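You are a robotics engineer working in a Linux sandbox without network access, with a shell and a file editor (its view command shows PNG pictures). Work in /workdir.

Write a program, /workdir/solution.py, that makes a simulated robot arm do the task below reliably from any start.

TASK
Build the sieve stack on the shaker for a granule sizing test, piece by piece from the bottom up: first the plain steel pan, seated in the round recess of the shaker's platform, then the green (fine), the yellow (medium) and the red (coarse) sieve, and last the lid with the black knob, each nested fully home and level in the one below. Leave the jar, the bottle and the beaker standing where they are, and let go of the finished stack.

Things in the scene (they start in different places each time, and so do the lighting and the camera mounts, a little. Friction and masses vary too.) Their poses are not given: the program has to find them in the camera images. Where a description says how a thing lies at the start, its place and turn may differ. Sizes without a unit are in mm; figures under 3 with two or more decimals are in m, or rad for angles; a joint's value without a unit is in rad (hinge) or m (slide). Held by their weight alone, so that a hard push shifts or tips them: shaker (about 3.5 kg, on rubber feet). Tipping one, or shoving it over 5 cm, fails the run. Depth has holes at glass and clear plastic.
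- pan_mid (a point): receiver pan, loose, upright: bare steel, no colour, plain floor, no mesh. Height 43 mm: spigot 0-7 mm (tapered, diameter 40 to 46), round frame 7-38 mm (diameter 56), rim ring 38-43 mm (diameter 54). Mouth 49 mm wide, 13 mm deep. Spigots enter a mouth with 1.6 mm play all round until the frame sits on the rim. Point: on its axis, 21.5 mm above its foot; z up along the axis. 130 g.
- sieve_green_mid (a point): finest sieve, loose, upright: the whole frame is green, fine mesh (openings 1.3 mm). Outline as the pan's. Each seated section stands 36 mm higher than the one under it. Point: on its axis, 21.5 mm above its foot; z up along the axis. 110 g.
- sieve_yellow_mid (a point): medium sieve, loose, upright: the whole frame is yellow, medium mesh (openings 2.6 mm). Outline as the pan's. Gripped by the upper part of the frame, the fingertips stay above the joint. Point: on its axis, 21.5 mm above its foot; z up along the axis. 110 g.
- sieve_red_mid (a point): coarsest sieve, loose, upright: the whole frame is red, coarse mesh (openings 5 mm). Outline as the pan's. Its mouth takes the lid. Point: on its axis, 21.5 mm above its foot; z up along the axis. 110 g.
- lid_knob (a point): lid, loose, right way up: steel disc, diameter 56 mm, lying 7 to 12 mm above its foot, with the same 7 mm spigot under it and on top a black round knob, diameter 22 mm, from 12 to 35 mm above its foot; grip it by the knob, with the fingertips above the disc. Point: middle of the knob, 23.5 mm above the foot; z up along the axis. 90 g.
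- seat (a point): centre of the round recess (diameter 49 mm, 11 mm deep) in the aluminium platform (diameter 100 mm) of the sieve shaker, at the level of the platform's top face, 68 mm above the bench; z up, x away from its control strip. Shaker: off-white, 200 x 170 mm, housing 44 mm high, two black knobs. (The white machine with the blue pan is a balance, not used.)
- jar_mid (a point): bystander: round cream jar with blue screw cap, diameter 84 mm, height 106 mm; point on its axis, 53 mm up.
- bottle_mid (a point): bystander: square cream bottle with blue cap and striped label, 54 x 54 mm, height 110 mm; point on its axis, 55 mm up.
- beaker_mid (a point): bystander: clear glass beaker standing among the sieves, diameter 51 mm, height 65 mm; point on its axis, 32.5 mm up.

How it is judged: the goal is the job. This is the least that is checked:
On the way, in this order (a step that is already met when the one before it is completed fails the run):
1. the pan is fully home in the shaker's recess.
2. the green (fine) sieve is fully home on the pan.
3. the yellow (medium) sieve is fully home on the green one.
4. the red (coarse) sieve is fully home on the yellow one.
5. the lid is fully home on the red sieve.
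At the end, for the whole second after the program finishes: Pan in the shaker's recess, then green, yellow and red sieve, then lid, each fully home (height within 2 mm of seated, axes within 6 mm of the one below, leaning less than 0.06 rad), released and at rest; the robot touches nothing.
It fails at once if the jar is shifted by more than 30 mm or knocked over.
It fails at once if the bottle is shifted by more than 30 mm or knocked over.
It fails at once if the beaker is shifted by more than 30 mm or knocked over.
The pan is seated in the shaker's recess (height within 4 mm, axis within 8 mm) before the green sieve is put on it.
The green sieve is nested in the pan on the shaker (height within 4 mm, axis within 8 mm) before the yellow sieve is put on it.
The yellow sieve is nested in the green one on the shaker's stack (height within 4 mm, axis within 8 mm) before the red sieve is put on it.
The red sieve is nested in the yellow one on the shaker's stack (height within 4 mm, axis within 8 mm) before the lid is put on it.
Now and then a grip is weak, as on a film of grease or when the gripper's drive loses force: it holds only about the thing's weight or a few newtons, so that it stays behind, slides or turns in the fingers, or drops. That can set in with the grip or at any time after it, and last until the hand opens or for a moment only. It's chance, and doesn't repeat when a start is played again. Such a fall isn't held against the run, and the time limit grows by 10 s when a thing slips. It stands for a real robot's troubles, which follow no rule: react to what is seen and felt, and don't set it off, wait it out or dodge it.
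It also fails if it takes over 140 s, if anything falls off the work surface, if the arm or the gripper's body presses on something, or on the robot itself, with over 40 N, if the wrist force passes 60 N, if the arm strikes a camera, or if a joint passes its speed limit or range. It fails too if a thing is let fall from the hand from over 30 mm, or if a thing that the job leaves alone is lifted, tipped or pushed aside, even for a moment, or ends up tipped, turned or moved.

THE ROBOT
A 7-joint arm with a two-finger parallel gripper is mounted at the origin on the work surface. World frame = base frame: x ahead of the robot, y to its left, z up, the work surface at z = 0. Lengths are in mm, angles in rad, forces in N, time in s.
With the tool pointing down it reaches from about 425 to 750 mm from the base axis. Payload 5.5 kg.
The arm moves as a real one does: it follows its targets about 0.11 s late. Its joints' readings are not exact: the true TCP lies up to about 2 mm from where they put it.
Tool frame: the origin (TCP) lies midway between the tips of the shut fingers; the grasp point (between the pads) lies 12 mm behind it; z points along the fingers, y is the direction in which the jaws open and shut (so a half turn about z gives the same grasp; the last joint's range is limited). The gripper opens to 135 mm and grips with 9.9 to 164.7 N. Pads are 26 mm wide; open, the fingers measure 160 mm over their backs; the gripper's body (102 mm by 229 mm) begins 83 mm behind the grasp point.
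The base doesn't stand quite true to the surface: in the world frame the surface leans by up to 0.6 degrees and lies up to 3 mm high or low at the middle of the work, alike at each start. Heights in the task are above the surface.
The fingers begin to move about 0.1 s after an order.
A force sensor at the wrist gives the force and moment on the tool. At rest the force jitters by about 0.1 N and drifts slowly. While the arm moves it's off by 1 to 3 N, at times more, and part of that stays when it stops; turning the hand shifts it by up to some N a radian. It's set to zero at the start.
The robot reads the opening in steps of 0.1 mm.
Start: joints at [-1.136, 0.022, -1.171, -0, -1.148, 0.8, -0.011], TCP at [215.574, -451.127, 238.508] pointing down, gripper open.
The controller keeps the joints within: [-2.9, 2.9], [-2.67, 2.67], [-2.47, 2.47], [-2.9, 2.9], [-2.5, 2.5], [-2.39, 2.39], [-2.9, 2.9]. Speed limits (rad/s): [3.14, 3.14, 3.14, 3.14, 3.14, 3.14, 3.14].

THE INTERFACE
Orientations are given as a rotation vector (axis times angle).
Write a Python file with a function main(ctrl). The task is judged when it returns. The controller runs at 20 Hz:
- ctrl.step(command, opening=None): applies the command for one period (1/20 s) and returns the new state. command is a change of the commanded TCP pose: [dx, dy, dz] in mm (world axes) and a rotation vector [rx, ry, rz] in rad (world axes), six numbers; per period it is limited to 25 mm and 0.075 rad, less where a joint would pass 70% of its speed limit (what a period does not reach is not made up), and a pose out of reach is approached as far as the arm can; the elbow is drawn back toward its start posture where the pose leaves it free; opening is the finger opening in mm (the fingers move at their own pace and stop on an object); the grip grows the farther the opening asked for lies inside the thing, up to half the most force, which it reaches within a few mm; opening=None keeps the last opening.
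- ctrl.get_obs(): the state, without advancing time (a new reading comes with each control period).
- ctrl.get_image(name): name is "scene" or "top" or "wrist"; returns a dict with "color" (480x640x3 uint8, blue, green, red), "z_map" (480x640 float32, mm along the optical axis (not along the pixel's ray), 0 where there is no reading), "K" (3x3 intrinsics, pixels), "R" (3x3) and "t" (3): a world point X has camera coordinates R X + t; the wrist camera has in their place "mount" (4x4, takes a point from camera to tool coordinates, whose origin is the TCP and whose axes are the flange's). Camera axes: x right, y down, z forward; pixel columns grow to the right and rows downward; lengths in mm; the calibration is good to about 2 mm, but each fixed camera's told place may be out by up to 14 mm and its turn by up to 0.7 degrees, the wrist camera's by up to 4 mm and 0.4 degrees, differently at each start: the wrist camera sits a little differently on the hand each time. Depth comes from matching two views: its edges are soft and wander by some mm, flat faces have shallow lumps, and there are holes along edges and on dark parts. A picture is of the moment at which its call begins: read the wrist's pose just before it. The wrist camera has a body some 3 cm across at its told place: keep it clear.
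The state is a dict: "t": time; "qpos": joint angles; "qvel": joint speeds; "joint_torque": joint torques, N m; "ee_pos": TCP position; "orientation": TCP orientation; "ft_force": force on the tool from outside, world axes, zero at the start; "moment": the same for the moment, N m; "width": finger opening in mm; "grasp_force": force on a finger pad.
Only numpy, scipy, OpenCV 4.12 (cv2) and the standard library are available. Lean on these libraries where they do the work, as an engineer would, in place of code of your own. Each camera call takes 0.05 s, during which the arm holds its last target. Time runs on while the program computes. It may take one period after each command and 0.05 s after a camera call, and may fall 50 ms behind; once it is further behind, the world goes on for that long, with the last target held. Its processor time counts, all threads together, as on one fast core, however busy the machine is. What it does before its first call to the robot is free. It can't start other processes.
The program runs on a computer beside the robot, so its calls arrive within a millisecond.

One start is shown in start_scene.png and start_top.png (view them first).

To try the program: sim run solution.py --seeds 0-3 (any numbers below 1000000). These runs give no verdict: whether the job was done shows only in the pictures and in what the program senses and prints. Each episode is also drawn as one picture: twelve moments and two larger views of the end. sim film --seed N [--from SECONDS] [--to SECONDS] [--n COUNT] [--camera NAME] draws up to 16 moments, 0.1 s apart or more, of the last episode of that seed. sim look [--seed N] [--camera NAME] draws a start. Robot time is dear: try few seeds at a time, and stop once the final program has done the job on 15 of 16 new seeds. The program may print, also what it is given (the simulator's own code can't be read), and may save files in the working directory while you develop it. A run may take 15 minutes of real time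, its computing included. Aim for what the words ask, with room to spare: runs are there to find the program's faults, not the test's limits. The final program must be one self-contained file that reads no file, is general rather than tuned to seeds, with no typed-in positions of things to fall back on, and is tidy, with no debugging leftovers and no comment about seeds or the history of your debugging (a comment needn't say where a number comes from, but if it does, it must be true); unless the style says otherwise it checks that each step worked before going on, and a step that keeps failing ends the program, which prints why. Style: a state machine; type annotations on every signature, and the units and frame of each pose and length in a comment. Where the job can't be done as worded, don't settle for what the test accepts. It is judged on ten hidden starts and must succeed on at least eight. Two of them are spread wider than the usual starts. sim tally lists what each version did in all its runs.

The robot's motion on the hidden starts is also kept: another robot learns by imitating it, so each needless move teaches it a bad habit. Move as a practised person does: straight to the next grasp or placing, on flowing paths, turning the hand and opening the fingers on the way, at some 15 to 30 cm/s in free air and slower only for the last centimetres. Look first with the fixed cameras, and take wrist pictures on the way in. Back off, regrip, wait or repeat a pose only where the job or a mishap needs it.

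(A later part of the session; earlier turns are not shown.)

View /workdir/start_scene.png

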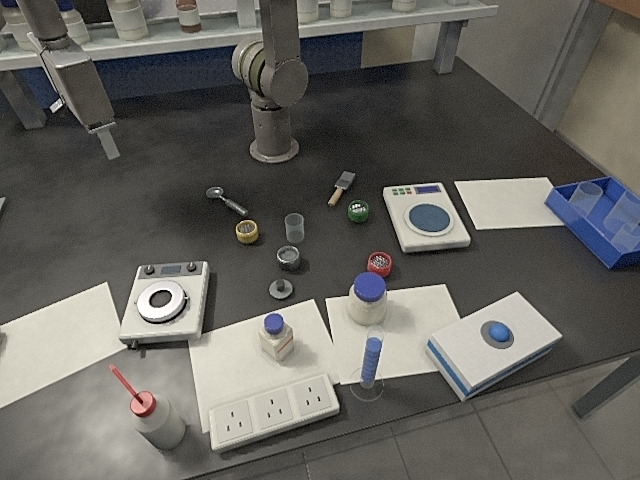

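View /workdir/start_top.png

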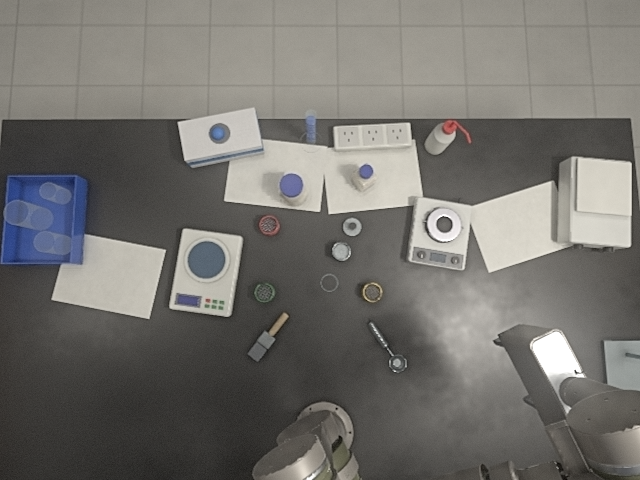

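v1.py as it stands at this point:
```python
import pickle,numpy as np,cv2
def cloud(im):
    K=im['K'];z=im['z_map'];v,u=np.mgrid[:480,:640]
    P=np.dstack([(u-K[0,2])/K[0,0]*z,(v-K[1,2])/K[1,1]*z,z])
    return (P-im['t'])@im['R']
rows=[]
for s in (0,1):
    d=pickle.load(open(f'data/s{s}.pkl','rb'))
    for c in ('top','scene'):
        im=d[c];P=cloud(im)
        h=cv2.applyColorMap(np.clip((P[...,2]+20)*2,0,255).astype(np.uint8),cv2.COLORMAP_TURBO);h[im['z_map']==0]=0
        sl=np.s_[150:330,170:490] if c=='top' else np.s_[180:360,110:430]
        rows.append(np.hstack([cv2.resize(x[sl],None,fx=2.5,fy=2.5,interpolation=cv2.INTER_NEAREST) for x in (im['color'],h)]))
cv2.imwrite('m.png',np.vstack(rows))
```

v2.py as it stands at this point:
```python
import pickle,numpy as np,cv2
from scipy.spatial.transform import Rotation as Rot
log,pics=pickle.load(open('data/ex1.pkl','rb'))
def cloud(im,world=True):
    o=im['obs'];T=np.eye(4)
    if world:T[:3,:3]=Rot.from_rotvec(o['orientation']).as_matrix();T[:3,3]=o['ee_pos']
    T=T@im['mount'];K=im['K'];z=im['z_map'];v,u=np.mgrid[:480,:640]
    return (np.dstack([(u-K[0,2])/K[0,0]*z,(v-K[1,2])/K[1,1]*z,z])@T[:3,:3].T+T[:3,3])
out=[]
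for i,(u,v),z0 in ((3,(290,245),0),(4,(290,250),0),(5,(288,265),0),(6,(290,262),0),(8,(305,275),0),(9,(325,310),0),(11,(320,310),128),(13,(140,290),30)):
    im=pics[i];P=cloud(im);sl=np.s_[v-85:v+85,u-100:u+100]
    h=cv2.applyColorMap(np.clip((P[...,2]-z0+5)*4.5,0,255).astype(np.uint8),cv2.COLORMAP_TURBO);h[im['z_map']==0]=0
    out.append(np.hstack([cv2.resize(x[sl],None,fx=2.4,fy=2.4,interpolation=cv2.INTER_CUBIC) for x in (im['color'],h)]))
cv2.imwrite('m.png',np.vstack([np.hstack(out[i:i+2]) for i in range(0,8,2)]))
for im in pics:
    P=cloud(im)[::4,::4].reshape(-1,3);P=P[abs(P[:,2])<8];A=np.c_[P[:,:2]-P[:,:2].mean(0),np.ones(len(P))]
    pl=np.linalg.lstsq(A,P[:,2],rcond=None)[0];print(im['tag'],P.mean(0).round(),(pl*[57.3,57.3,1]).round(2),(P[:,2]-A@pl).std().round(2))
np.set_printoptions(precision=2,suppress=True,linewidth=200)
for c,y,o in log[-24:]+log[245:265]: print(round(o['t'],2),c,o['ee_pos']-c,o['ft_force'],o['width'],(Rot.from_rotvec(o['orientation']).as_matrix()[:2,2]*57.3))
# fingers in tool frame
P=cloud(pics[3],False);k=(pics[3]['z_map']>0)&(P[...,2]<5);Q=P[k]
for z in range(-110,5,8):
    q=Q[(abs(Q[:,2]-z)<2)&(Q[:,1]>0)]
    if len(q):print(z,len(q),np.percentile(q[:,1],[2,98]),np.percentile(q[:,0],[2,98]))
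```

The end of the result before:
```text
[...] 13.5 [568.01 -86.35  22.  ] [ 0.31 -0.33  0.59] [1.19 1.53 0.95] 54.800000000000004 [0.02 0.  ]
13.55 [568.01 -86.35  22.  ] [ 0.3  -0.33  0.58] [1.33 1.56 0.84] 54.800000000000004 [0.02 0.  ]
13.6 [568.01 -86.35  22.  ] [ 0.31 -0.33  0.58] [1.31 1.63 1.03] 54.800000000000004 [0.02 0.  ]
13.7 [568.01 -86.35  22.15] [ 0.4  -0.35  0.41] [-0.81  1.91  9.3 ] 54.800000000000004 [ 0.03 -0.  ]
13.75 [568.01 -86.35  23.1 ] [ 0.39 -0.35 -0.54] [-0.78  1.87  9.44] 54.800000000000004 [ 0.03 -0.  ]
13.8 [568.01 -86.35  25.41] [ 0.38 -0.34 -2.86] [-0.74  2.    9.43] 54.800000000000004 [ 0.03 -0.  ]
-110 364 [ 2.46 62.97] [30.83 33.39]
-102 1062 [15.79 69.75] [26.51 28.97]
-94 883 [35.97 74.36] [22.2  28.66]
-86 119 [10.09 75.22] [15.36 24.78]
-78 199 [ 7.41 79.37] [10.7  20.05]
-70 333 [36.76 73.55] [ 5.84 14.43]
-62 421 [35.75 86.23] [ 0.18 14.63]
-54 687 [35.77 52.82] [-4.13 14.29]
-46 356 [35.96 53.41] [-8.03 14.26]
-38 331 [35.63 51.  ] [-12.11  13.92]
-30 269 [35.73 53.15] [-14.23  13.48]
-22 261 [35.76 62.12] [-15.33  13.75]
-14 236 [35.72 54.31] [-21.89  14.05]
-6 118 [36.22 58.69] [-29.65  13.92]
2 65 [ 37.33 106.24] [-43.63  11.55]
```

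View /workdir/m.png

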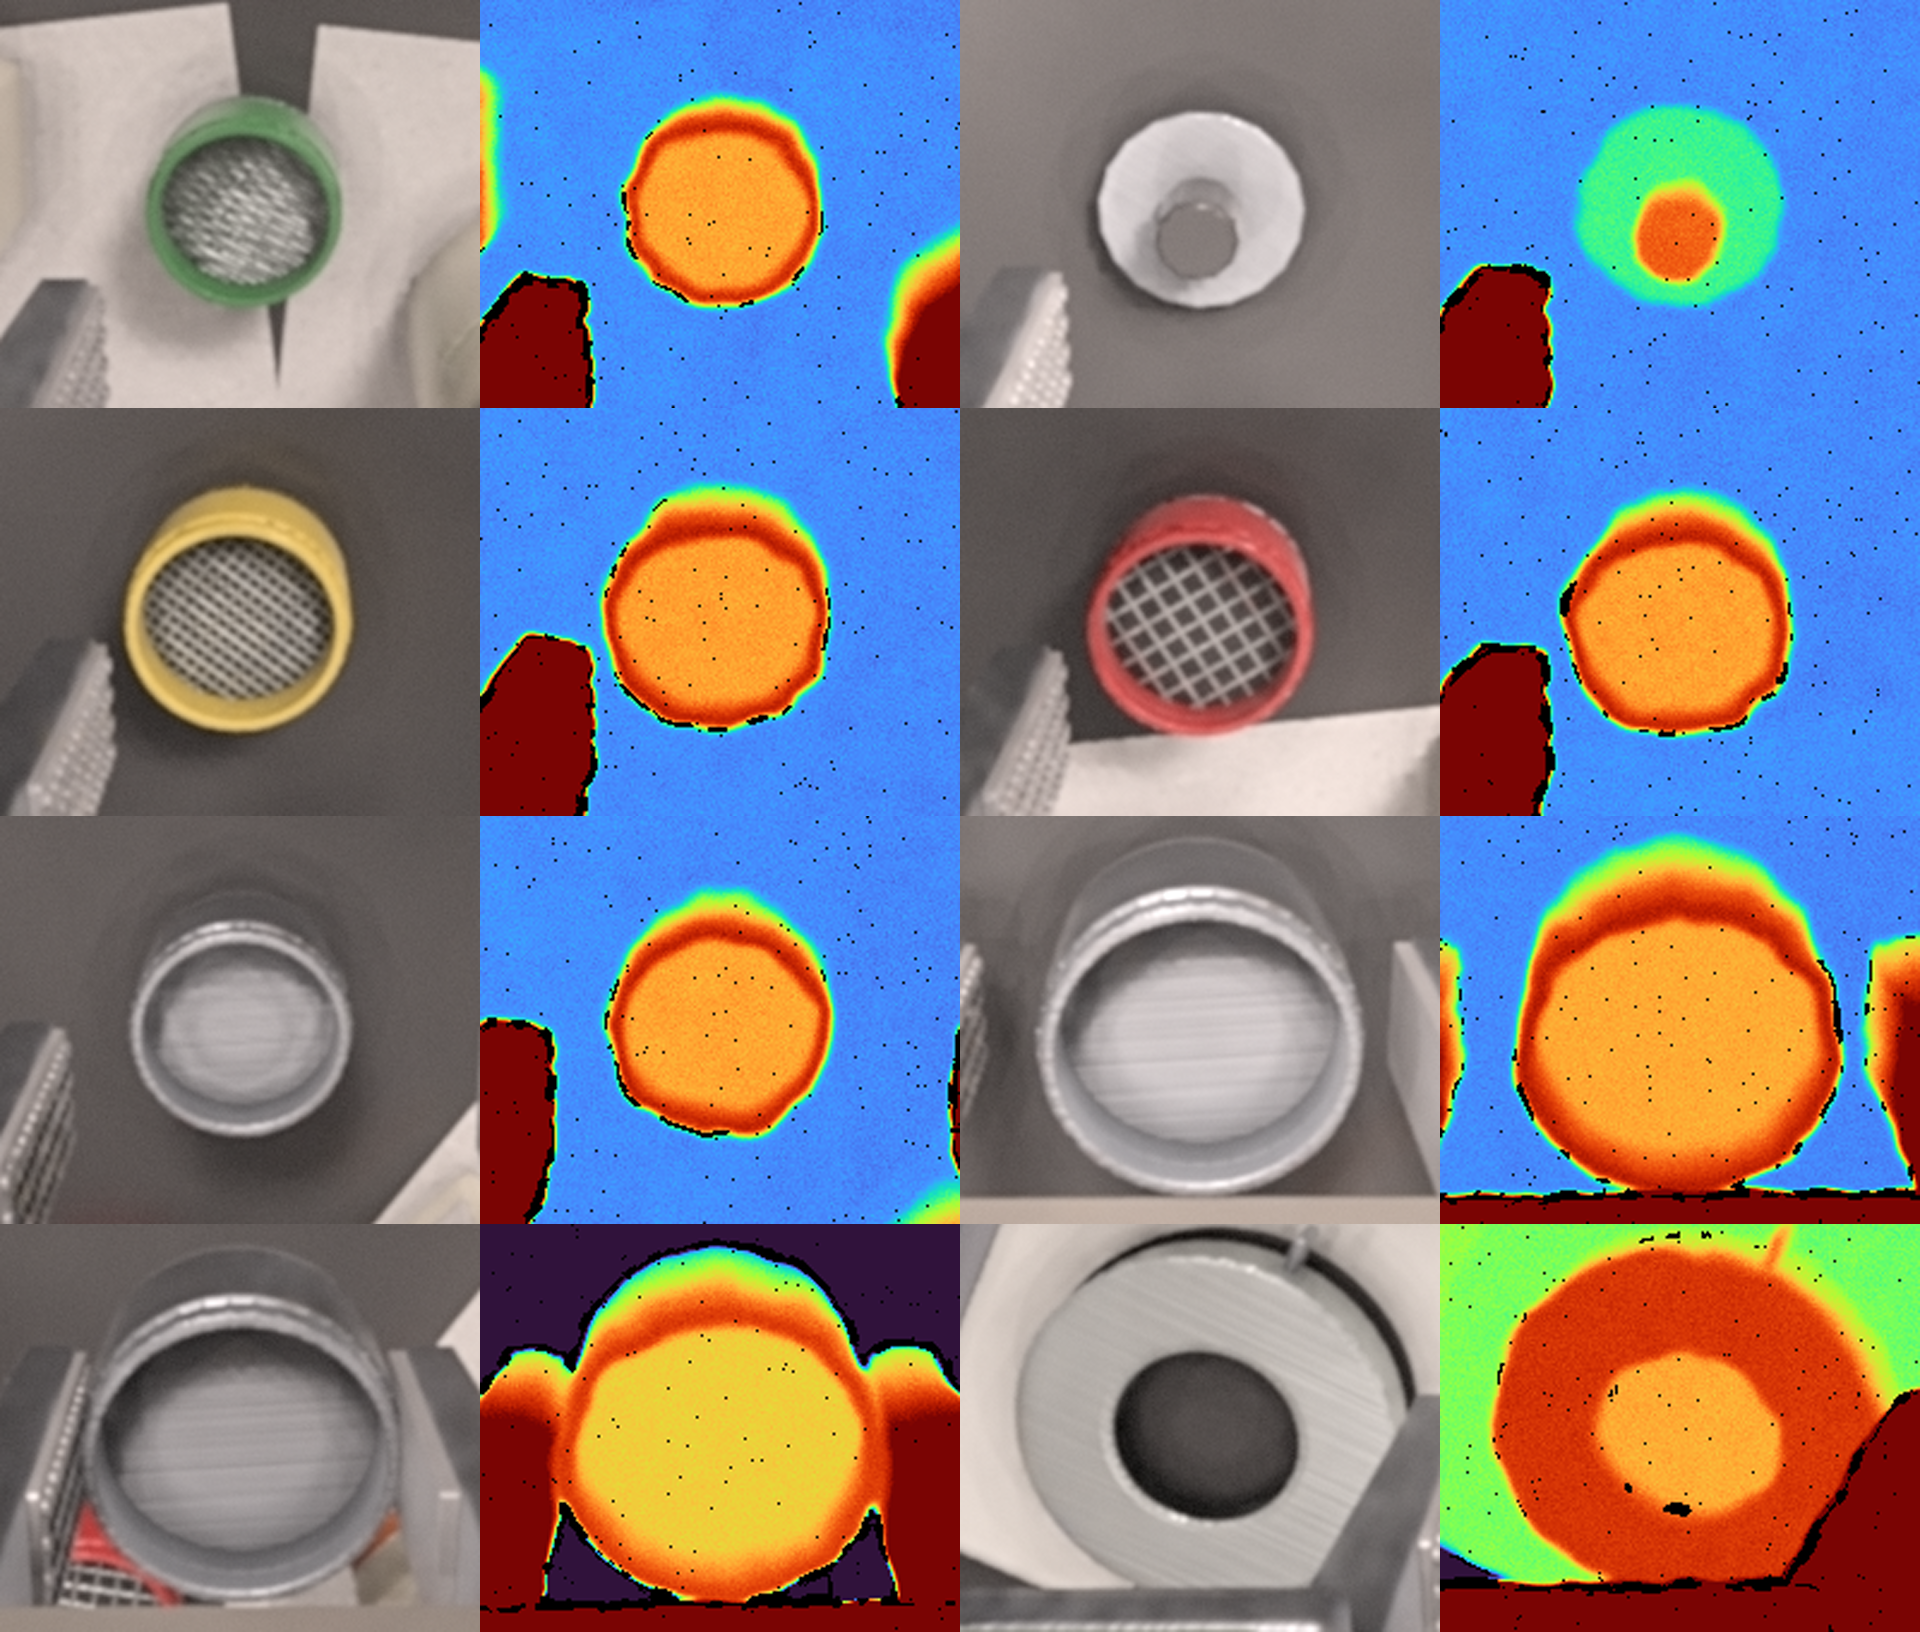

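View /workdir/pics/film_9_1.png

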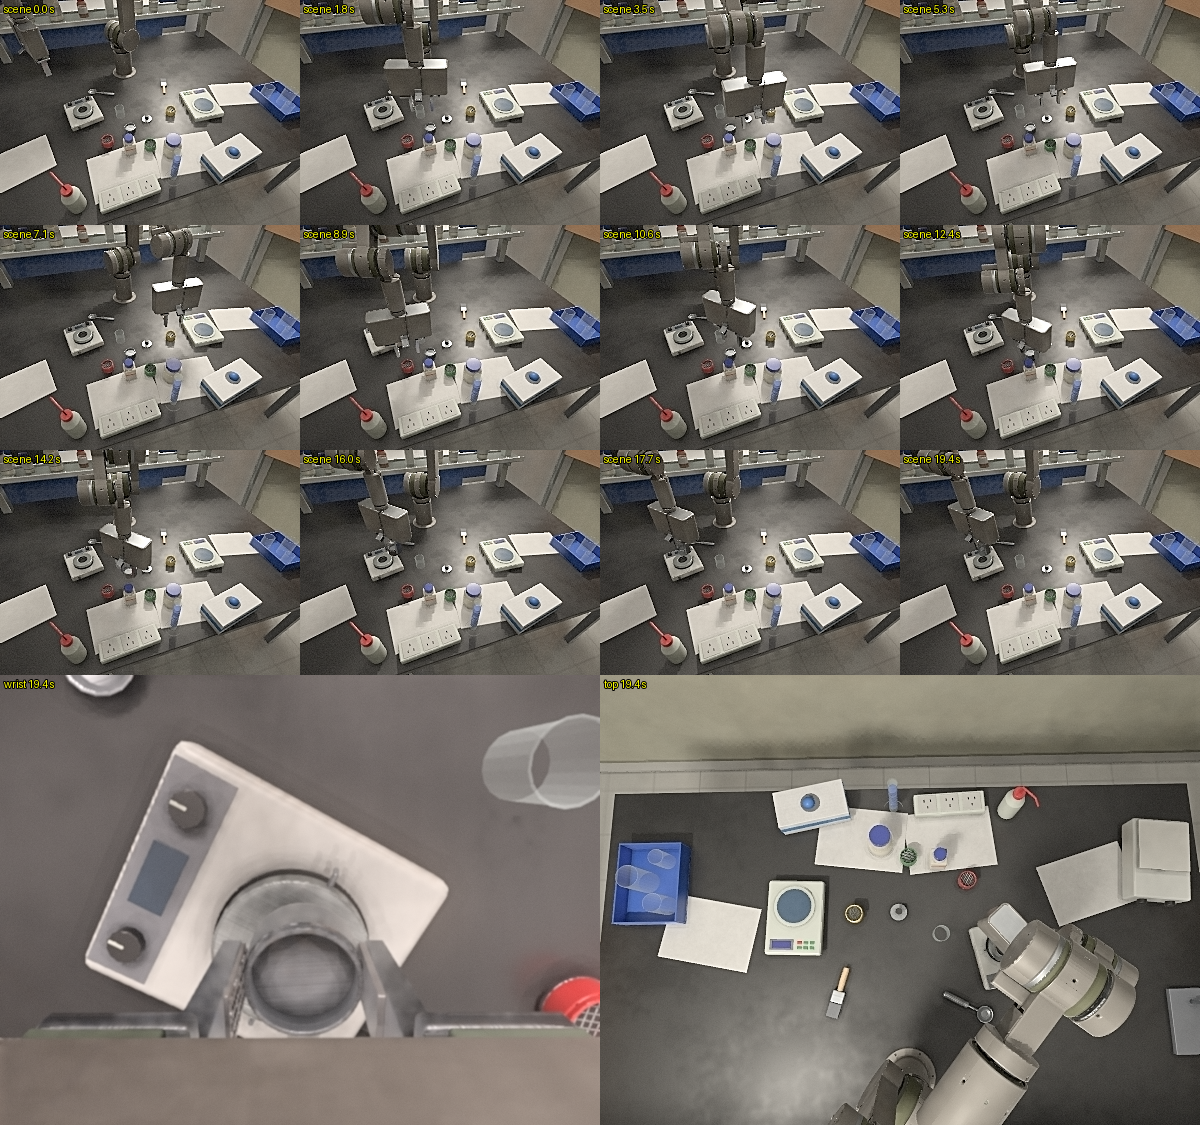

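```bash
cd /workdir; cat > v3.py <<'E'
exec(open('v2.py').read().split('out=[]')[0])
np.set_printoptions(precision=2,suppress=True,linewidth=200)
can=np.zeros((700,1500,3),np.uint8)
for s in range(8):
    d=pickle.load(open(f'data/s{s}.pkl','rb'));im=d['wrist'];im['obs']=d['obs']
    P=cloud(im)[::4,::4].reshape(-1,3);P=P[abs(P[:,2])<12];A=np.c_[P[:,:2]-[215,-450],np.ones(len(P))]
    pl=np.linalg.lstsq(A,P[:,2],rcond=None)[0]
    T=cloud(im,False);z=im['z_map'];ok=(cv2.dilate(z,np.ones((5,5)))-cv2.erode(z,np.ones((5,5)))<12)&(z>0)
    Q=T[ok&(T[...,2]<10)];f=Q[(Q[:,2]>-50)&(Q[:,2]<-10)];f1=f[f[:,0]>10];f2=f[f[:,0]<6]
    b=T[400:470,100:540][z[400:470,100:540]>0]
    print(s,(pl*[57.3,57.3,1]),'fx',np.percentile(f[:,0],85).round(2),'y',np.median(f2[f2[:,1]>0,1]).round(2),np.median(f2[f2[:,1]<0,1]).round(2),'body',np.median(b,0))
for im,c in ((pics[3],(0,255,0)),(pics[11],(0,128,255)),(pics[0],(255,255,0))):
    T=cloud(im,False);z=im['z_map'];ok=(cv2.dilate(z,np.ones((5,5)))-cv2.erode(z,np.ones((5,5)))<14)&(z>0)
    Q=T[ok&(T[...,2]<10)]
    can[np.clip((Q[:,2]*4+620).astype(int),0,699),np.clip((Q[:,1]*4+500).astype(int),0,1499)]=c
    can[np.clip((Q[:,2]*4+620).astype(int),0,699),np.clip((Q[:,0]*4+1200).astype(int),0,1499)]=c
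can[20::80]=80;can[:,20:1000:80]=80;can[:,1040::80]=80
cv2.imwrite('m.png',can)
for c,y,o in log[260:275]: print(round(o['t'],2),c,o['ee_pos']-c,o['ft_force'],o['moment'])
E
python3 v3.py
```

View /workdir/m.png

```text
0 [-0.5  -0.25  6.45] fx 12.67 y 69.78 -65.48 body [  34.19   -2.38 -127.44]
1 [-0.29 -0.16  6.89] fx 13.56 y 65.71 -69.23 body [  34.7    -2.31 -128.07]
2 [-0.1   0.07  4.48] fx 11.7 y 69.09 -66.31 body [  33.04   -2.31 -126.05]
3 [-0.37 -0.22  8.4 ] fx 15.27 y 68.5 -66.29 body [  36.8    -2.34 -130.57]
4 [-0.26 -0.18  1.84] fx 15.18 y 68.73 -66.33 body [  37.06   -2.34 -130.95]
5 [-0.22 -0.01  2.3 ] fx 17.42 y 69.84 -65.72 body [  38.88   -2.37 -133.08]
6 [-0.29 -0.17  9.63] fx 14.79 y 69.35 -65.36 body [  36.27   -2.41 -129.91]
7 [-0.09 -0.22  4.86] fx 14.23 y 67.68 -67.81 body [  36.22   -2.32 -129.88]
13.55 [568.01 -86.35  22.  ] [ 0.3  -0.33  0.58] [1.33 1.56 0.84] [ 0.03  0.01 -0.02]
13.6 [568.01 -86.35  22.  ] [ 0.31 -0.33  0.58] [1.31 1.63 1.03] [ 0.04 -0.01 -0.02]
13.7 [568.01 -86.35  22.15] [ 0.4  -0.35  0.41] [-0.81  1.91  9.3 ] [ 0.08  0.56 -0.03]
13.75 [568.01 -86.35  23.1 ] [ 0.39 -0.35 -0.54] [-0.78  1.87  9.44] [ 0.06  0.56 -0.03]
13.8 [568.01 -86.35  25.41] [ 0.38 -0.34 -2.86] [-0.74  2.    9.43] [ 0.07  0.55 -0.02]
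13.85 [568.01 -86.35  29.41] [ 0.38 -0.35 -6.85] [-0.79  1.93  9.29] [ 0.06  0.55 -0.03]
13.9 [568.01 -86.35  35.25] [  0.4   -0.34 -12.68] [-1.09  1.98  3.38] [ 0.04  0.45 -0.03]
13.95 [568.01 -86.35  42.87] [  0.82  -0.41 -19.13] [ 2.25  1.44 -2.97] [-0.02 -0.17 -0.03]
14.0 [568.01 -86.35  52.1 ] [ -0.09  -0.26 -23.86] [ 1.54  1.09 -3.72] [ 0.01 -0.01 -0.03]
14.05 [568.01 -86.35  62.63] [ -1.11  -0.09 -26.33] [ 1.11  0.84 -2.1 ] [ 0.02  0.07 -0.03]
14.1 [568.01 -86.35  74.08] [ -1.18  -0.09 -27.27] [ 0.88  1.57 -2.06] [ 0.01  0.03 -0.03]
14.15 [568.01 -86.35  86.  ] [ -0.51  -0.19 -27.27] [ 2.26  1.35 -0.79] [ 0.01  0.01 -0.03]
14.2 [568.01 -86.35  97.92] [  0.28  -0.33 -27.04] [2.01 1.38 0.09] [-0.   -0.03 -0.03]
14.25 [568.01 -86.35 109.37] [  0.76  -0.4  -26.41] [1.26 0.55 0.58] [ 0.01 -0.02 -0.03]
14.3 [568.01 -86.35 119.9 ] [  0.96  -0.44 -25.08] [ 1.52  1.2  -0.89] [-0.   -0.   -0.03]
```

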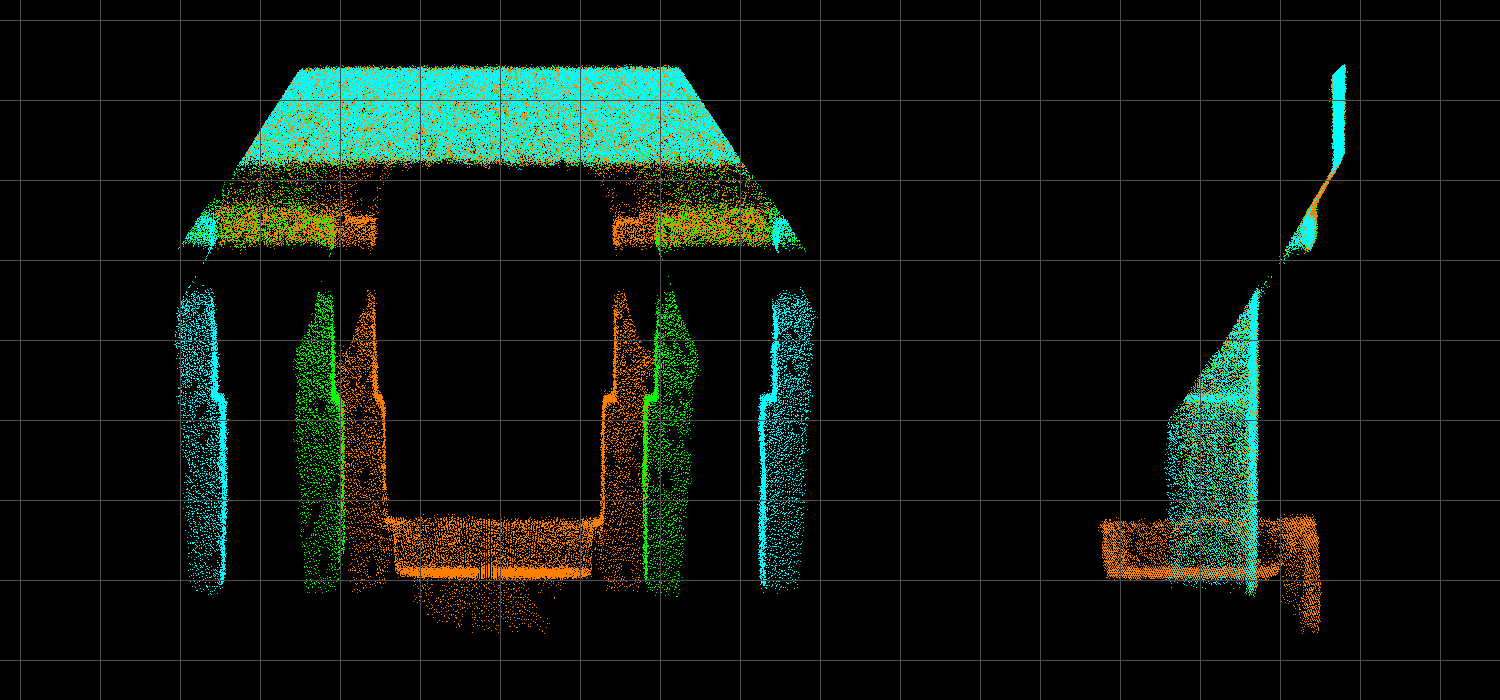

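```bash
cd /workdir; cat > v4.py <<'E'
exec(open('v2.py').read().split('out=[]')[0])
np.set_printoptions(precision=2,suppress=True,linewidth=200)
crops=[]
for s in range(8):
    d=pickle.load(open(f'data/s{s}.pkl','rb'));im=d['wrist'];im['obs']=d['obs']
    P=cloud(im)[::4,::4].reshape(-1,3);P=P[abs(P[:,2])<12];A=np.c_[P[:,:2]-[215,-450],np.ones(len(P))]
    pl=np.linalg.lstsq(A,P[:,2],rcond=None)[0]
    T=cloud(im,False);z=im['z_map'];Q=T[z>0];hw=d['obs']['width']/2
    f=Q[(Q[:,2]>-48)&(Q[:,2]<-18)]
    pad=f[(abs(f[:,0])<7)&(abs(abs(f[:,1])-hw)<7)]
    dy=(np.median(pad[pad[:,1]>0,1])+np.median(pad[pad[:,1]<0,1]))/2
    e=abs(f[:,1]-dy)-hw;dx=np.median(f[(e>3)&(e<8)&(f[:,0]>4),0])-13
    T=T-[dx,dy,0];e=abs(T[...,1])-hw
    # ledge
    k=(z>0)&(e>0.9)&(e<2.3)&(abs(T[...,0])<9)&(abs(T[...,2]+54)<9)
    # tip by colour
    M=im['mount'].copy();M[:3,3]-=[dx,dy,0];Mi=np.linalg.inv(M)
    zz=np.arange(-12,12,.25);yy=np.r_[hw+np.arange(1.5,6,.5),-hw-np.arange(1.5,6,.5)]
    G=np.stack(np.broadcast_arrays(13.,yy[None],zz[:,None]),-1)@Mi[:3,:3].T+Mi[:3,3];uv=G@im['K'].T;uv=(uv[...,:2]/uv[...,2:]).astype(np.float32)
    C=cv2.remap(im['color'].astype(np.float32),uv,None,cv2.INTER_LINEAR);g=np.linalg.norm(C[4:]-C[:-4],axis=2).mean(1)
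    D=cv2.remap(z,uv,None,cv2.INTER_NEAREST);fr=((D>0)&(D<G[...,2]+60)).mean(1)
    tz=zz[2+g.argmax()];td=-12+fr.sum()*.25
    print(s,'bench',pl[2].round(1),'dx,dy',np.array([dx,dy]),'ledge',np.median(T[k][:,2]).round(1),k.sum(),'tipc',tz,g.max().round(),'tipd',td,'|',np.array([pl[2]+np.median(T[k][:,2])+52,pl[2]+tz,pl[2]+td]))
E
python3 v4.py
```

```text
0 bench 6.4 dx,dy [-0.33  2.2 ] ledge -56.3 474 tipc -3.0 20.0 tipd -3.9722222222222214 | [2.14 3.45 2.47]
1 bench 6.9 dx,dy [ 0.63 -1.75] ledge -55.9 473 tipc -4.0 13.0 tipd -4.319444444444444 | [2.97 2.89 2.57]
2 bench 4.5 dx,dy [-1.33  1.41] ledge -54.1 444 tipc -2.75 17.0 tipd -2.9722222222222214 | [2.42 1.73 1.51]
3 bench 8.4 dx,dy [2.28 1.13] ledge -57.6 469 tipc -3.75 16.0 tipd -3.916666666666666 | [2.85 4.65 4.49]
4 bench 1.8 dx,dy [2.09 1.21] ledge -51.5 264 tipc 1.75 11.0 tipd 0.30555555555555713 | [2.34 3.59 2.15]
5 bench 2.3 dx,dy [4.5  2.11] ledge -52.4 314 tipc 1.5 10.0 tipd -1.2916666666666679 | [1.89 3.8  1.01]
6 bench 9.6 dx,dy [1.83 1.97] ledge -58.4 470 tipc -7.0 11.0 tipd -6.236111111111111 | [3.26 2.63 3.39]
7 bench 4.9 dx,dy [ 1.25 -0.09] ledge -54.9 402 tipc -2.25 20.0 tipd -3.6111111111111107 | [1.94 2.61 1.25]
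```

```bash
cd /workdir; cat > solution.py <<'E'
"""Build the sieve stack on the shaker: pan, green, yellow and red sieve, lid.

The fixed cameras give a rough plan of the bench. The wrist camera, calibrated on the
fingers, measures each piece on the way in, in the hand, and again once it is let go.

Lengths are in mm, angles in rad, forces in N, times in s. Points and directions are in
the world frame unless a comment names the tool frame. A hand pose is the six numbers
[x, y, z, yaw, tilt_x, tilt_y]: the TCP, the heading of the tool's x axis with the fingers
pointing down, and a horizontal rotation vector that then leans the hand.
"""
from __future__ import annotations

from dataclasses import dataclass
from enum import Enum, auto
from itertools import product
from typing import Any

import cv2
import numpy as np
from scipy import ndimage
from scipy.optimize import least_squares, linear_sum_assignment
from scipy.spatial.transform import Rotation

cv2.setNumThreads(1)

Array = np.ndarray
UP = np.array([0.0, 0.0, 1.0])
PERIOD = 0.05                # s, one control period

# The hand, mm in the tool frame.
PAD_HALF_WIDTH = 13.0
PAD_LENGTH = 53.0            # from the fingertip to the ledge at the pad's upper end
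FINGER_THICKNESS = 12.5
BODY_HALF_SIZE = (51.0, 114.5)
BODY_START = 95.0            # behind the TCP
JAW_PLAY = 17.0              # opening beyond a piece's width, to get round it
SQUEEZE = 12.0               # opening asked for inside a piece's width, to hold it

# Motion.
CRUISE_SPEED = 280.0         # mm/s in free air
NEAR_SPEED = 110.0           # mm/s straight down onto a piece or the stack
FEEL_SPEED = 25.0            # mm/s while feeling for contact
ACCELERATION = 900.0         # mm/s^2
TURN_SPEED = 1.2             # rad/s
MAX_TWIST = 2.2              # rad, the hand's yaw either side of facing the base
MAX_LEAN = 0.87              # rad, the hand's lean from pointing down
MIN_RADIUS = 440.0           # mm from the base axis, kept by free paths
HEADROOM = 12.0              # mm kept above things in passing
SLIDE_ROOM = 16.0            # mm kept below a held piece in case it slides
FEEL_GAP = 11.0              # mm above the resting height at which feeling begins
CONTACT_FORCE = 5.0          # N

# The stack.
PITCH = 36.0                 # mm from one seated piece's foot to the next one's
TOPPLED = 0.6                # rad of lean beyond which a piece is first stood up again
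MAX_MISHAPS = 8              # for any one piece

# The plan of the bench: a grid of heights, rows along world x and columns along y (mm).
CELL = 3.0
GRID_ORIGIN = np.array([150.0, -750.0])
GRID_SHAPE = (284, 500)
GRID_XY = GRID_ORIGIN + CELL * np.moveaxis(np.indices(GRID_SHAPE), 0, -1)
GRID_RADIUS = np.linalg.norm(GRID_XY, axis=-1)
IN_REACH = (GRID_RADIUS > 350) & (GRID_RADIUS < 830) & (GRID_XY[..., 0] > 200)
UNSEEN = -99.0


class JobFailed(Exception):
    """A step cannot be done; the message says why."""


# ---------------------------------------------------------------- the things

class Shape:
    """A body of revolution. Outlines are (radius, height above the foot) in mm."""

    STEP = 0.25              # mm, pitch of the distance table
    BORDER = 40.0            # mm that the table reaches below the foot

    def __init__(self, outline: list[tuple[float, float]], edges: list[tuple[float, float]],
                 face: float, grip_width: float = 0.0, tip_height: float = 0.0,
                 waist: float = 0.0) -> None:
        self.outline = np.array(outline, float)
        self.edges = edges               # circles that show sharply from above
        self.face = face                 # height of the flat face seen on the axis
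        self.grip_width = grip_width     # diameter where it is gripped when upright
        self.tip_height = tip_height     # height of the fingertips in that grip
        self.waist = waist               # height of the middle of its widest part
        self.radius, self.height = self.outline.max(axis=0)
        solid = np.zeros((480, 400), np.uint8)
        corners = (self.outline + [0, self.BORDER]) / self.STEP
        cv2.fillPoly(solid, [np.rint(corners).astype(np.int32)], 1)
        self.table = self.STEP * (ndimage.distance_transform_edt(1 - solid)
                                  - ndimage.distance_transform_edt(solid))

    def distance(self, points: Array, foot: Array, axis: Array) -> Array:
        """Signed distance (mm) of points from the surface; all given in one frame."""
        offset = points - foot
        height = offset @ axis
        radius = np.sqrt(np.maximum(np.einsum("ij,ij->i", offset, offset) - height ** 2, 0))
        index = np.array([height + self.BORDER, radius]) / self.STEP
        return ndimage.map_coordinates(self.table, index, order=1, mode="nearest")


SECTION = Shape([(0, 0), (20, 0), (23, 7), (28, 7), (28, 38), (27, 38), (27, 43), (24.5, 43),
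                 (24.5, 30), (0, 30)], edges=[(24.5, 43), (27, 43)], face=30,
                grip_width=56, tip_height=20, waist=22.5)
LID = Shape([(0, 0), (20, 0), (23, 7), (28, 7), (28, 12), (11, 12), (11, 35), (0, 35)],
            edges=[(28, 12), (11, 35)], face=35, grip_width=22, tip_height=19, waist=9.5)
# The platform's "foot" is put 43 mm below its top, so that its recess lies as a section's mouth.
PLATFORM = Shape([(0, 0), (68, 0), (68, 19), (50, 19), (50, 43), (24.5, 43), (24.5, 32), (0, 32)],
                 edges=[(24.5, 43), (50, 43)], face=32)
PLATFORM_FOOT = 25.0         # mm above the bench
BEAKER_RADIUS, BEAKER_HEIGHT = 25.5, 65.0


@dataclass
class Placement:
    """Where a body of revolution is: its foot's centre (mm) and unit axis, in a stated frame."""

    foot: Array
    axis: Array

    @property
    def lean(self) -> float:
        """Angle (rad) between the axis and the frame's z axis."""
        return float(np.arccos(np.clip(self.axis[2], -1, 1)))

    def at(self, height: float) -> Array:
        """The point on the axis `height` mm above the foot."""
        return self.foot + height * self.axis

    def out_of(self, origin: Array, rotation: Array) -> Placement:
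        """Taken out of the frame that has this origin (mm) and rotation in the world."""
        return Placement(rotation @ self.foot + origin, rotation @ self.axis)

    def into(self, origin: Array, rotation: Array) -> Placement:
        """Taken into the frame that has this origin (mm) and rotation in the world."""
        return Placement((self.foot - origin) @ rotation, self.axis @ rotation)

    def circle(self, radius: float, height: float, count: int = 24) -> Array:
        """Points (mm) round the axis, `height` above the foot."""
        across = np.linalg.svd(self.axis[None])[2][1:]
        angle = np.linspace(0, 2 * np.pi, count, endpoint=False)
        return self.at(height) + radius * np.c_[np.cos(angle), np.sin(angle)] @ across

    def hull(self, shape: Shape) -> Array:
        """Points (mm) on all the shape's corners."""
        return np.vstack([self.circle(radius, height, 16) for radius, height in shape.outline])


@dataclass
class Piece:
    """One piece of the stack."""

    name: str
    shape: Shape
    hue: float | None                    # degrees; None for bare steel
    place: Placement | None = None       # world frame; None while held or lost

    def colour_match(self, pixels: Array) -> float:
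        """From 0 to 1, how well these BGR pixels suit the piece."""
        hue, saturation, value = cv2.cvtColor(pixels.reshape(-1, 1, 3).astype(np.float32) / 255,
                                              cv2.COLOR_BGR2HSV).reshape(-1, 3).T
        coloured = (saturation > 0.28) & (value > 0.12)
        if self.hue is None:
            return float(np.clip(1 - 4 * coloured.mean(), 0, 1))
        alike = np.abs((hue - self.hue + 180) % 360 - 180) < 27
        return float(np.clip(4 * (coloured & alike).mean(), 0, 1))


# ---------------------------------------------------------------- the hand

def hand_rotation(poses: Array) -> Rotation:
    """Tool-to-world rotation of one hand pose or of a row of them."""
    zero = np.zeros_like(poses[..., 3])
    down = Rotation.from_euler("xz", np.stack([zero + np.pi, poses[..., 3]], axis=-1))
    return Rotation.from_rotvec(np.stack([poses[..., 4], poses[..., 5], zero], axis=-1)) * down


def neutral_yaw(point: Array) -> float:
    """The yaw (rad) at which the last joint is centred, with the TCP at this world point."""
    return float(np.pi + np.arctan2(point[1], point[0]))


def tilt_towards_up(axis: Array, limit: float = np.pi) -> Array:
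    """Horizontal rotation vector (rad), at most `limit` long, that stands a world axis upright."""
    hinge = np.cross(axis, UP)[:2]
    sine = np.linalg.norm(hinge)
    return hinge / max(sine, 1e-9) * min(np.arctan2(sine, axis[2]), limit)


def hand_points(opening: float) -> Array:
    """Points (mm, tool frame) on the fingers, the gripper's body and the wrist camera."""
    half_x, half_y = BODY_HALF_SIZE
    jaw = opening / 2 + np.linspace(0, FINGER_THICKNESS, 3)
    along_body = np.linspace(-half_y, half_y, 17)
    return np.array([
        *product(np.linspace(-PAD_HALF_WIDTH, PAD_HALF_WIDTH, 4), np.r_[jaw, -jaw], (0, -30, -60)),
        *product(np.linspace(-half_x, half_x, 8), along_body, (-BODY_START,)),
        *product((-half_x, half_x), along_body[::2], (-140, -190, -250)),
        *product((70, 90, 110), (-22, 0, 18), (-174, -214))])


# ---------------------------------------------------------------- pictures

@dataclass
class View:
    """One picture, with the camera's centre (mm) and camera-to-world rotation."""

    colour: Array
    depth: Array
    intrinsics: Array
    centre: Array
    rotation: Array

    def project(self, points: Array) -> Array:
        """Pixel (column, row) of world points."""
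        image = (points - self.centre) @ self.rotation @ self.intrinsics.T
        return (image[..., :2] / np.maximum(image[..., 2:], 1e-6)).astype(np.float32)

    def cloud(self, stride: int, around: Array | None = None,
              max_step: float = np.inf) -> tuple[Array, Array]:
        """World points (mm) and BGR colours of the picture, or of its part that shows `around`.

        Pixels on a depth edge of more than `max_step` mm are left out.
        """
        usable = self.depth > 0
        if np.isfinite(max_step):
            usable &= cv2.morphologyEx(cv2.medianBlur(self.depth, 3), cv2.MORPH_GRADIENT,
                                       np.ones((3, 3))) < max_step
        size = np.array(self.depth.shape[::-1])
        low, high = np.zeros(2, int), size
        if around is not None:
            pixels = self.project(around)
            low, high = (np.clip(end, 0, size).astype(int) for end in (pixels.min(0), pixels.max(0)))
        row, column = np.nonzero(usable[low[1]:high[1]:stride, low[0]:high[0]:stride])
        row, column = row * stride + low[1], column * stride + low[0]
        depth = self.depth[row, column]
        rays = self.rotation @ np.linalg.inv(self.intrinsics)
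        return np.c_[column * depth, row * depth, depth] @ rays.T + self.centre, self.colour[row, column]


@dataclass
class Fit:
    """A shape laid into a picture."""

    place: Placement                     # world frame
    area: float                          # mm^2 of the picture that lies on its surface
    support: float                       # share of the points near it that do
    pixels: Array                        # BGR colours on its surface

    @property
    def good(self) -> bool:
        return self.area > 1100 and self.support > 0.6


def fit_points(shape: Shape, points: Array, guess: Placement, scales: tuple[float, ...]) -> Placement:
    """Move the shape onto the world points, minding misfits of up to about `scales` mm in turn."""
    middle = guess.at(shape.face)
    across = np.linalg.svd(guess.axis[None])[2][1:]

    def placement(change: Array) -> Placement:
        axis = guess.axis + change[3:] @ across / shape.radius
        axis /= np.linalg.norm(axis)
        return Placement(middle + change[:3] - shape.face * axis, axis)

    def misfit(change: Array) -> Array:
        place = placement(change - 10)
        return shape.distance(points, place.foot, place.axis)

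    # The unknowns are offset from zero, which gives the solver's relative steps a size.
    change = np.full(5, 10.0)
    for scale in scales:
        change = least_squares(misfit, change, loss="cauchy", f_scale=scale, diff_step=0.02,
                               max_nfev=8, xtol=2e-3, ftol=1e-3).x
    return placement(change - 10)


def snap_to_edges(view: View, shape: Shape, place: Placement) -> Placement:
    """Shift a placement across its axis onto the colour edges, which are sharper than depth's."""
    inner = view.project(np.vstack([place.circle(r - 0.5, h, 48) for r, h in shape.edges]))
    outer = view.project(np.vstack([place.circle(r + 0.5, h, 48) for r, h in shape.edges]))
    steps = np.linspace(-2.1, 2.1, 15)
    shifts = np.array(list(product(steps, steps))) @ np.linalg.svd(place.axis[None])[2][1:]
    top = place.at(shape.height)
    slide = (view.project(top + shifts) - view.project(top))[:, None]
    inside, outside = (cv2.remap(view.colour, ring + slide, None, cv2.INTER_LINEAR,
                                 borderMode=cv2.BORDER_REPLICATE).astype(np.float32)
                       for ring in (inner, outer))
    contrast = np.tanh(np.linalg.norm(outside - inside, axis=2) / 60).mean(axis=1)
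    return Placement(place.foot + shifts[contrast.argmax()], place.axis)


class WristView(View):
    """A wrist picture, with the hand as it was at that moment."""

    STRIDE = 3

    def __init__(self, image: dict[str, Any], state: dict[str, Any], mount: Array) -> None:
        self.tcp = np.array(state["ee_pos"])                                # mm, world frame
        self.tool = Rotation.from_rotvec(state["orientation"]).as_matrix()  # tool to world
        self.width = float(state["width"])
        super().__init__(image["color"], image["z_map"], image["K"],
                         self.tool @ mount[:3, 3] + self.tcp, self.tool @ mount[:3, :3])

    def things(self, around: Array | None = None, max_step: float = np.inf) -> tuple[Array, Array]:
        """As `cloud`, less the hand's own points."""
        points, colours = self.cloud(self.STRIDE, around, max_step)
        x, y, z = ((points - self.tcp) @ self.tool).T
        beyond = np.abs(y) - self.width / 2
        finger = (beyond > -1.5) & (beyond < FINGER_THICKNESS + 4) & (np.abs(x) < 18) & (z < 4)
        keep = ~finger & (z > -60)
        return points[keep], colours[keep]

    def judge(self, shape: Shape, place: Placement, points: Array, colours: Array) -> Fit:
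        """How well the world points bear out the placement."""
        distance = shape.distance(points, place.foot, place.axis)
        on = np.abs(distance) < 1.6
        depth = (points[on] - self.centre) @ self.rotation[:, 2]
        area = np.sum((depth * self.STRIDE / self.intrinsics[0, 0]) ** 2)
        return Fit(place, float(area), on.sum() / max((distance < 6).sum(), 1), colours[on])

    def measure(self, shape: Shape, guess: Placement, floor: float = -np.inf) -> Fit | None:
        """Fit a shape that lies within some mm of `guess`, to points above world height `floor`."""
        points, colours = self.things(np.vstack([guess.circle(shape.radius + 8, height, 12)
                                                 for height in (0, shape.height + 5)]))
        near = (shape.distance(points, guess.foot, guess.axis) < 9) & (points[:, 2] > floor)
        points, colours = points[near], colours[near]
        if len(points) < 60:
            return None
        place = fit_points(shape, points[::len(points) // 500 + 1], guess, (2.0, 0.7))
        fit = self.judge(shape, place, points, colours)
        if not fit.good:
            return None
        if place.lean < TOPPLED:
            fit.place = snap_to_edges(self, shape, place)
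        return fit

    def find_standing(self, shape: Shape, guess: Placement) -> Fit | None:
        """Fit a shape that stands upright up to 30 mm to the side of `guess`."""
        points, _ = self.things(guess.circle(shape.radius + 40, shape.height, 12))
        height = points[:, 2] - guess.foot[2]
        tops = points[(height > shape.face - 7) & (height < shape.height + 7), :2]
        foot = guess.foot.copy()
        for window in (12, 6, 4, 4, 4):
            near = np.linalg.norm(tops - foot[:2], axis=1) < min(shape.radius, 50) + window
            if near.sum() < 15:
                return None
            foot[:2] = tops[near].mean(axis=0)
        return self.measure(shape, Placement(foot, UP), foot[2] + 6)

    def find_held(self, shape: Shape, held: Placement) -> Placement | None:
        """The held piece in the tool frame, from where it last was there; it may have slid or swung."""
        last = held.out_of(self.tcp, self.tool)
        points, _ = self.things(np.vstack([last.circle(8, shape.face + h, 8) for h in (-25, 15)]))
        along = (points - last.foot) @ last.axis
        central = np.linalg.norm(points - last.foot - np.outer(along, last.axis), axis=1) < 7
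        central &= np.abs(along - shape.face) < 28
        slide = np.median(along[central]) - shape.face if central.sum() > 8 else 0.0
        for swing in (0.0, 0.45, -0.45, 0.9, -0.9):
            turn = Rotation.from_rotvec(swing * self.tool[:, 1]).as_matrix()
            guess = Placement(last.at(slide) - self.tcp, last.axis).out_of(self.tcp, turn)
            fit = self.measure(shape, guess)
            if fit is not None:
                return fit.place.into(self.tcp, self.tool)
        return None

    def find_fallen(self, shape: Shape, blob: Array) -> Fit | None:
        """Fit a shape that lies any way up to a blob of world points."""
        blob = blob[::len(blob) // 200 + 1]
        middle = np.array([*np.median(blob[:, :2], axis=0), np.percentile(blob[:, 2], 95)])
        best, best_misfit = None, np.inf
        headings = np.arange(8) * np.pi / 4
        for lean, heading in [(0, 0), (np.pi, 0), *product((0.7, np.pi / 2, 2.2), headings)]:
            axis = Rotation.from_euler("yz", [lean, heading]).apply(UP)
            start = Placement(-shape.height / 2 * axis, axis)
            start.foot += middle - UP * start.hull(shape)[:, 2].max()
            place = fit_points(shape, blob, start, (2.5,))
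            distance = shape.distance(blob, place.foot, place.axis)
            misfit = np.minimum(np.abs(distance), 3).mean() + 3 * self.seen_through(shape, place)
            if misfit < best_misfit:
                best, best_misfit = place, misfit
        return self.measure(shape, best, best.hull(shape)[:, 2].min() + 4)

    def seen_through(self, shape: Shape, place: Placement) -> float:
        """Share of the shape's corners behind which the camera sees something farther off."""
        hull = place.hull(shape)
        hull += 0.08 * (place.at(shape.waist) - hull)
        depth = cv2.remap(self.depth, self.project(hull)[None], None, cv2.INTER_NEAREST)[0]
        return float(np.mean(depth > (hull - self.centre) @ self.rotation[:, 2] + 5))


def calibrate_mount(image: dict[str, Any], width: float) -> Array:
    """The camera-to-tool transform (mm), shifted so that the open fingers appear where they are."""
    mount = np.array(image["mount"], float)
    seen, _ = View(image["color"], image["z_map"], image["K"], mount[:3, 3], mount[:3, :3]).cloud(1)
    seen = seen[(seen[:, 2] > -70) & (seen[:, 2] < -10)]
    error = np.zeros(3)
    for _ in range(2):
        x, y, z = (seen - error).T
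        beyond = np.abs(y) - width / 2
        beside_pad = (z > -45) & (z < -18)
        pads = beside_pad & (np.abs(x) < 7) & (np.abs(beyond) < 7)
        flanks = beside_pad & (x > 4) & (beyond > 3) & (beyond < 8)
        ledges = (np.abs(x) < 9) & (beyond > 0.9) & (beyond < 2.3) & (np.abs(z + PAD_LENGTH) < 8)
        if min((pads & (y > 0)).sum(), (pads & (y < 0)).sum(), flanks.sum()) < 30:
            raise JobFailed("the wrist camera does not see both fingers")
        error += [np.median(x[flanks]) - PAD_HALF_WIDTH,
                  (np.median(y[pads & (y > 0)]) + np.median(y[pads & (y < 0)])) / 2,
                  np.median(z[ledges]) + PAD_LENGTH if ledges.sum() > 30 else 0.0]
    mount[:3, 3] -= error
    return mount


# ---------------------------------------------------------------- the plan of the bench

def cell_of(points: Array) -> tuple[Array, Array]:
    """Grid row and column under world points, held within the grid."""
    index = np.rint((points[..., :2] - GRID_ORIGIN) / CELL).astype(int)
    return np.clip(index[..., 0], 0, GRID_SHAPE[0] - 1), np.clip(index[..., 1], 0, GRID_SHAPE[1] - 1)


def paint(heights: Array, centre: Array, radius: float, top: float) -> None:
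    """Raise the plan to world height `top` (mm) within `radius` of a world point."""
    disc = np.zeros(GRID_SHAPE, np.uint8)
    row, column = (centre[:2] - GRID_ORIGIN) / CELL * 16
    cv2.circle(disc, (int(column), int(row)), int(radius / CELL * 16), 1, -1, shift=4)
    np.maximum(heights, top, out=heights, where=disc > 0)


def widen(heights: Array, margin: float) -> Array:
    """The plan with everything on it `margin` mm wider all round."""
    size = 2 * round(margin / CELL) + 1
    return cv2.dilate(heights, cv2.getStructuringElement(cv2.MORPH_ELLIPSE, (size, size)))


def moved(heights: Array, shift: Array, fill: float) -> Array:
    """The plan moved by a world x, y shift (mm)."""
    return ndimage.shift(heights, np.rint(shift[:2] / CELL), order=0, cval=fill)


def fixed_view(image: dict[str, Any]) -> View:
    """A fixed camera's picture, its pose corrected so that the bench lies at z = 0."""
    rotation = np.array(image["R"]).T
    view = View(image["color"], image["z_map"], image["K"], -rotation @ image["t"], rotation)
    points, _ = view.cloud(6)
    points = points[IN_REACH[cell_of(points)] & (np.abs(points[:, 2]) < 60)]
    middle = points.mean(axis=0)
    design = np.c_[points[:, :2] - middle[:2], np.ones(len(points))]
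    plane = np.array([0, 0, np.median(points[:, 2])])
    for tolerance in (20, 10, 6, 4):
        on = np.abs(points[:, 2] - design @ plane) < tolerance
        plane = np.linalg.lstsq(design[on], points[on, 2], rcond=None)[0]
    level = Rotation.from_rotvec([-plane[1], plane[0], 0]).as_matrix()
    view.centre = level @ (view.centre - [*middle[:2], plane[2]]) + [*middle[:2], 0]
    view.rotation = level @ rotation
    return view


def plan_from(view: View) -> Array:
    """Height (mm) of what stands on each cell of the bench, leaving out the arm above it."""
    points, _ = view.cloud(1, np.c_[GRID_XY[[0, 0, -1, -1], [0, -1, 0, -1]], np.zeros(4)])
    points = points[(points[:, 2] > -20) & (points[:, 2] < 215)]
    heights = np.full(GRID_SHAPE, UNSEEN, np.float32)
    np.maximum.at(heights, cell_of(points), points[:, 2].astype(np.float32))
    heights[[0, -1]] = heights[:, [0, -1]] = UNSEEN
    return np.where(heights == UNSEEN, cv2.dilate(heights, np.ones((2, 2))), heights)


def best_matches(heights: Array, radii: list[float], profile: list[float],
                 count: int) -> list[tuple[Array, float]]:
    """World x, y and RMS misfit (mm) of the places that best match a round height profile."""
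    reach = int(radii[-1] / CELL)
    radius = CELL * np.hypot(*np.mgrid[-reach:reach + 1, -reach:reach + 1])
    window = (radius <= radii[-1]).astype(np.float32)
    model = np.interp(radius, radii, profile).astype(np.float32) * window
    seen = (heights > UNSEEN).astype(np.float32)
    clipped = np.clip(heights, 0, max(profile) + 12)
    cells = cv2.filter2D(seen, -1, window)
    squares = (cv2.filter2D(clipped ** 2, -1, window) - 2 * cv2.filter2D(clipped, -1, model)
               + cv2.filter2D(seen, -1, model ** 2))
    misfit = np.sqrt(np.abs(squares) / np.maximum(cells, 1))
    misfit[~IN_REACH | (cells < 0.6 * window.sum())] = np.inf
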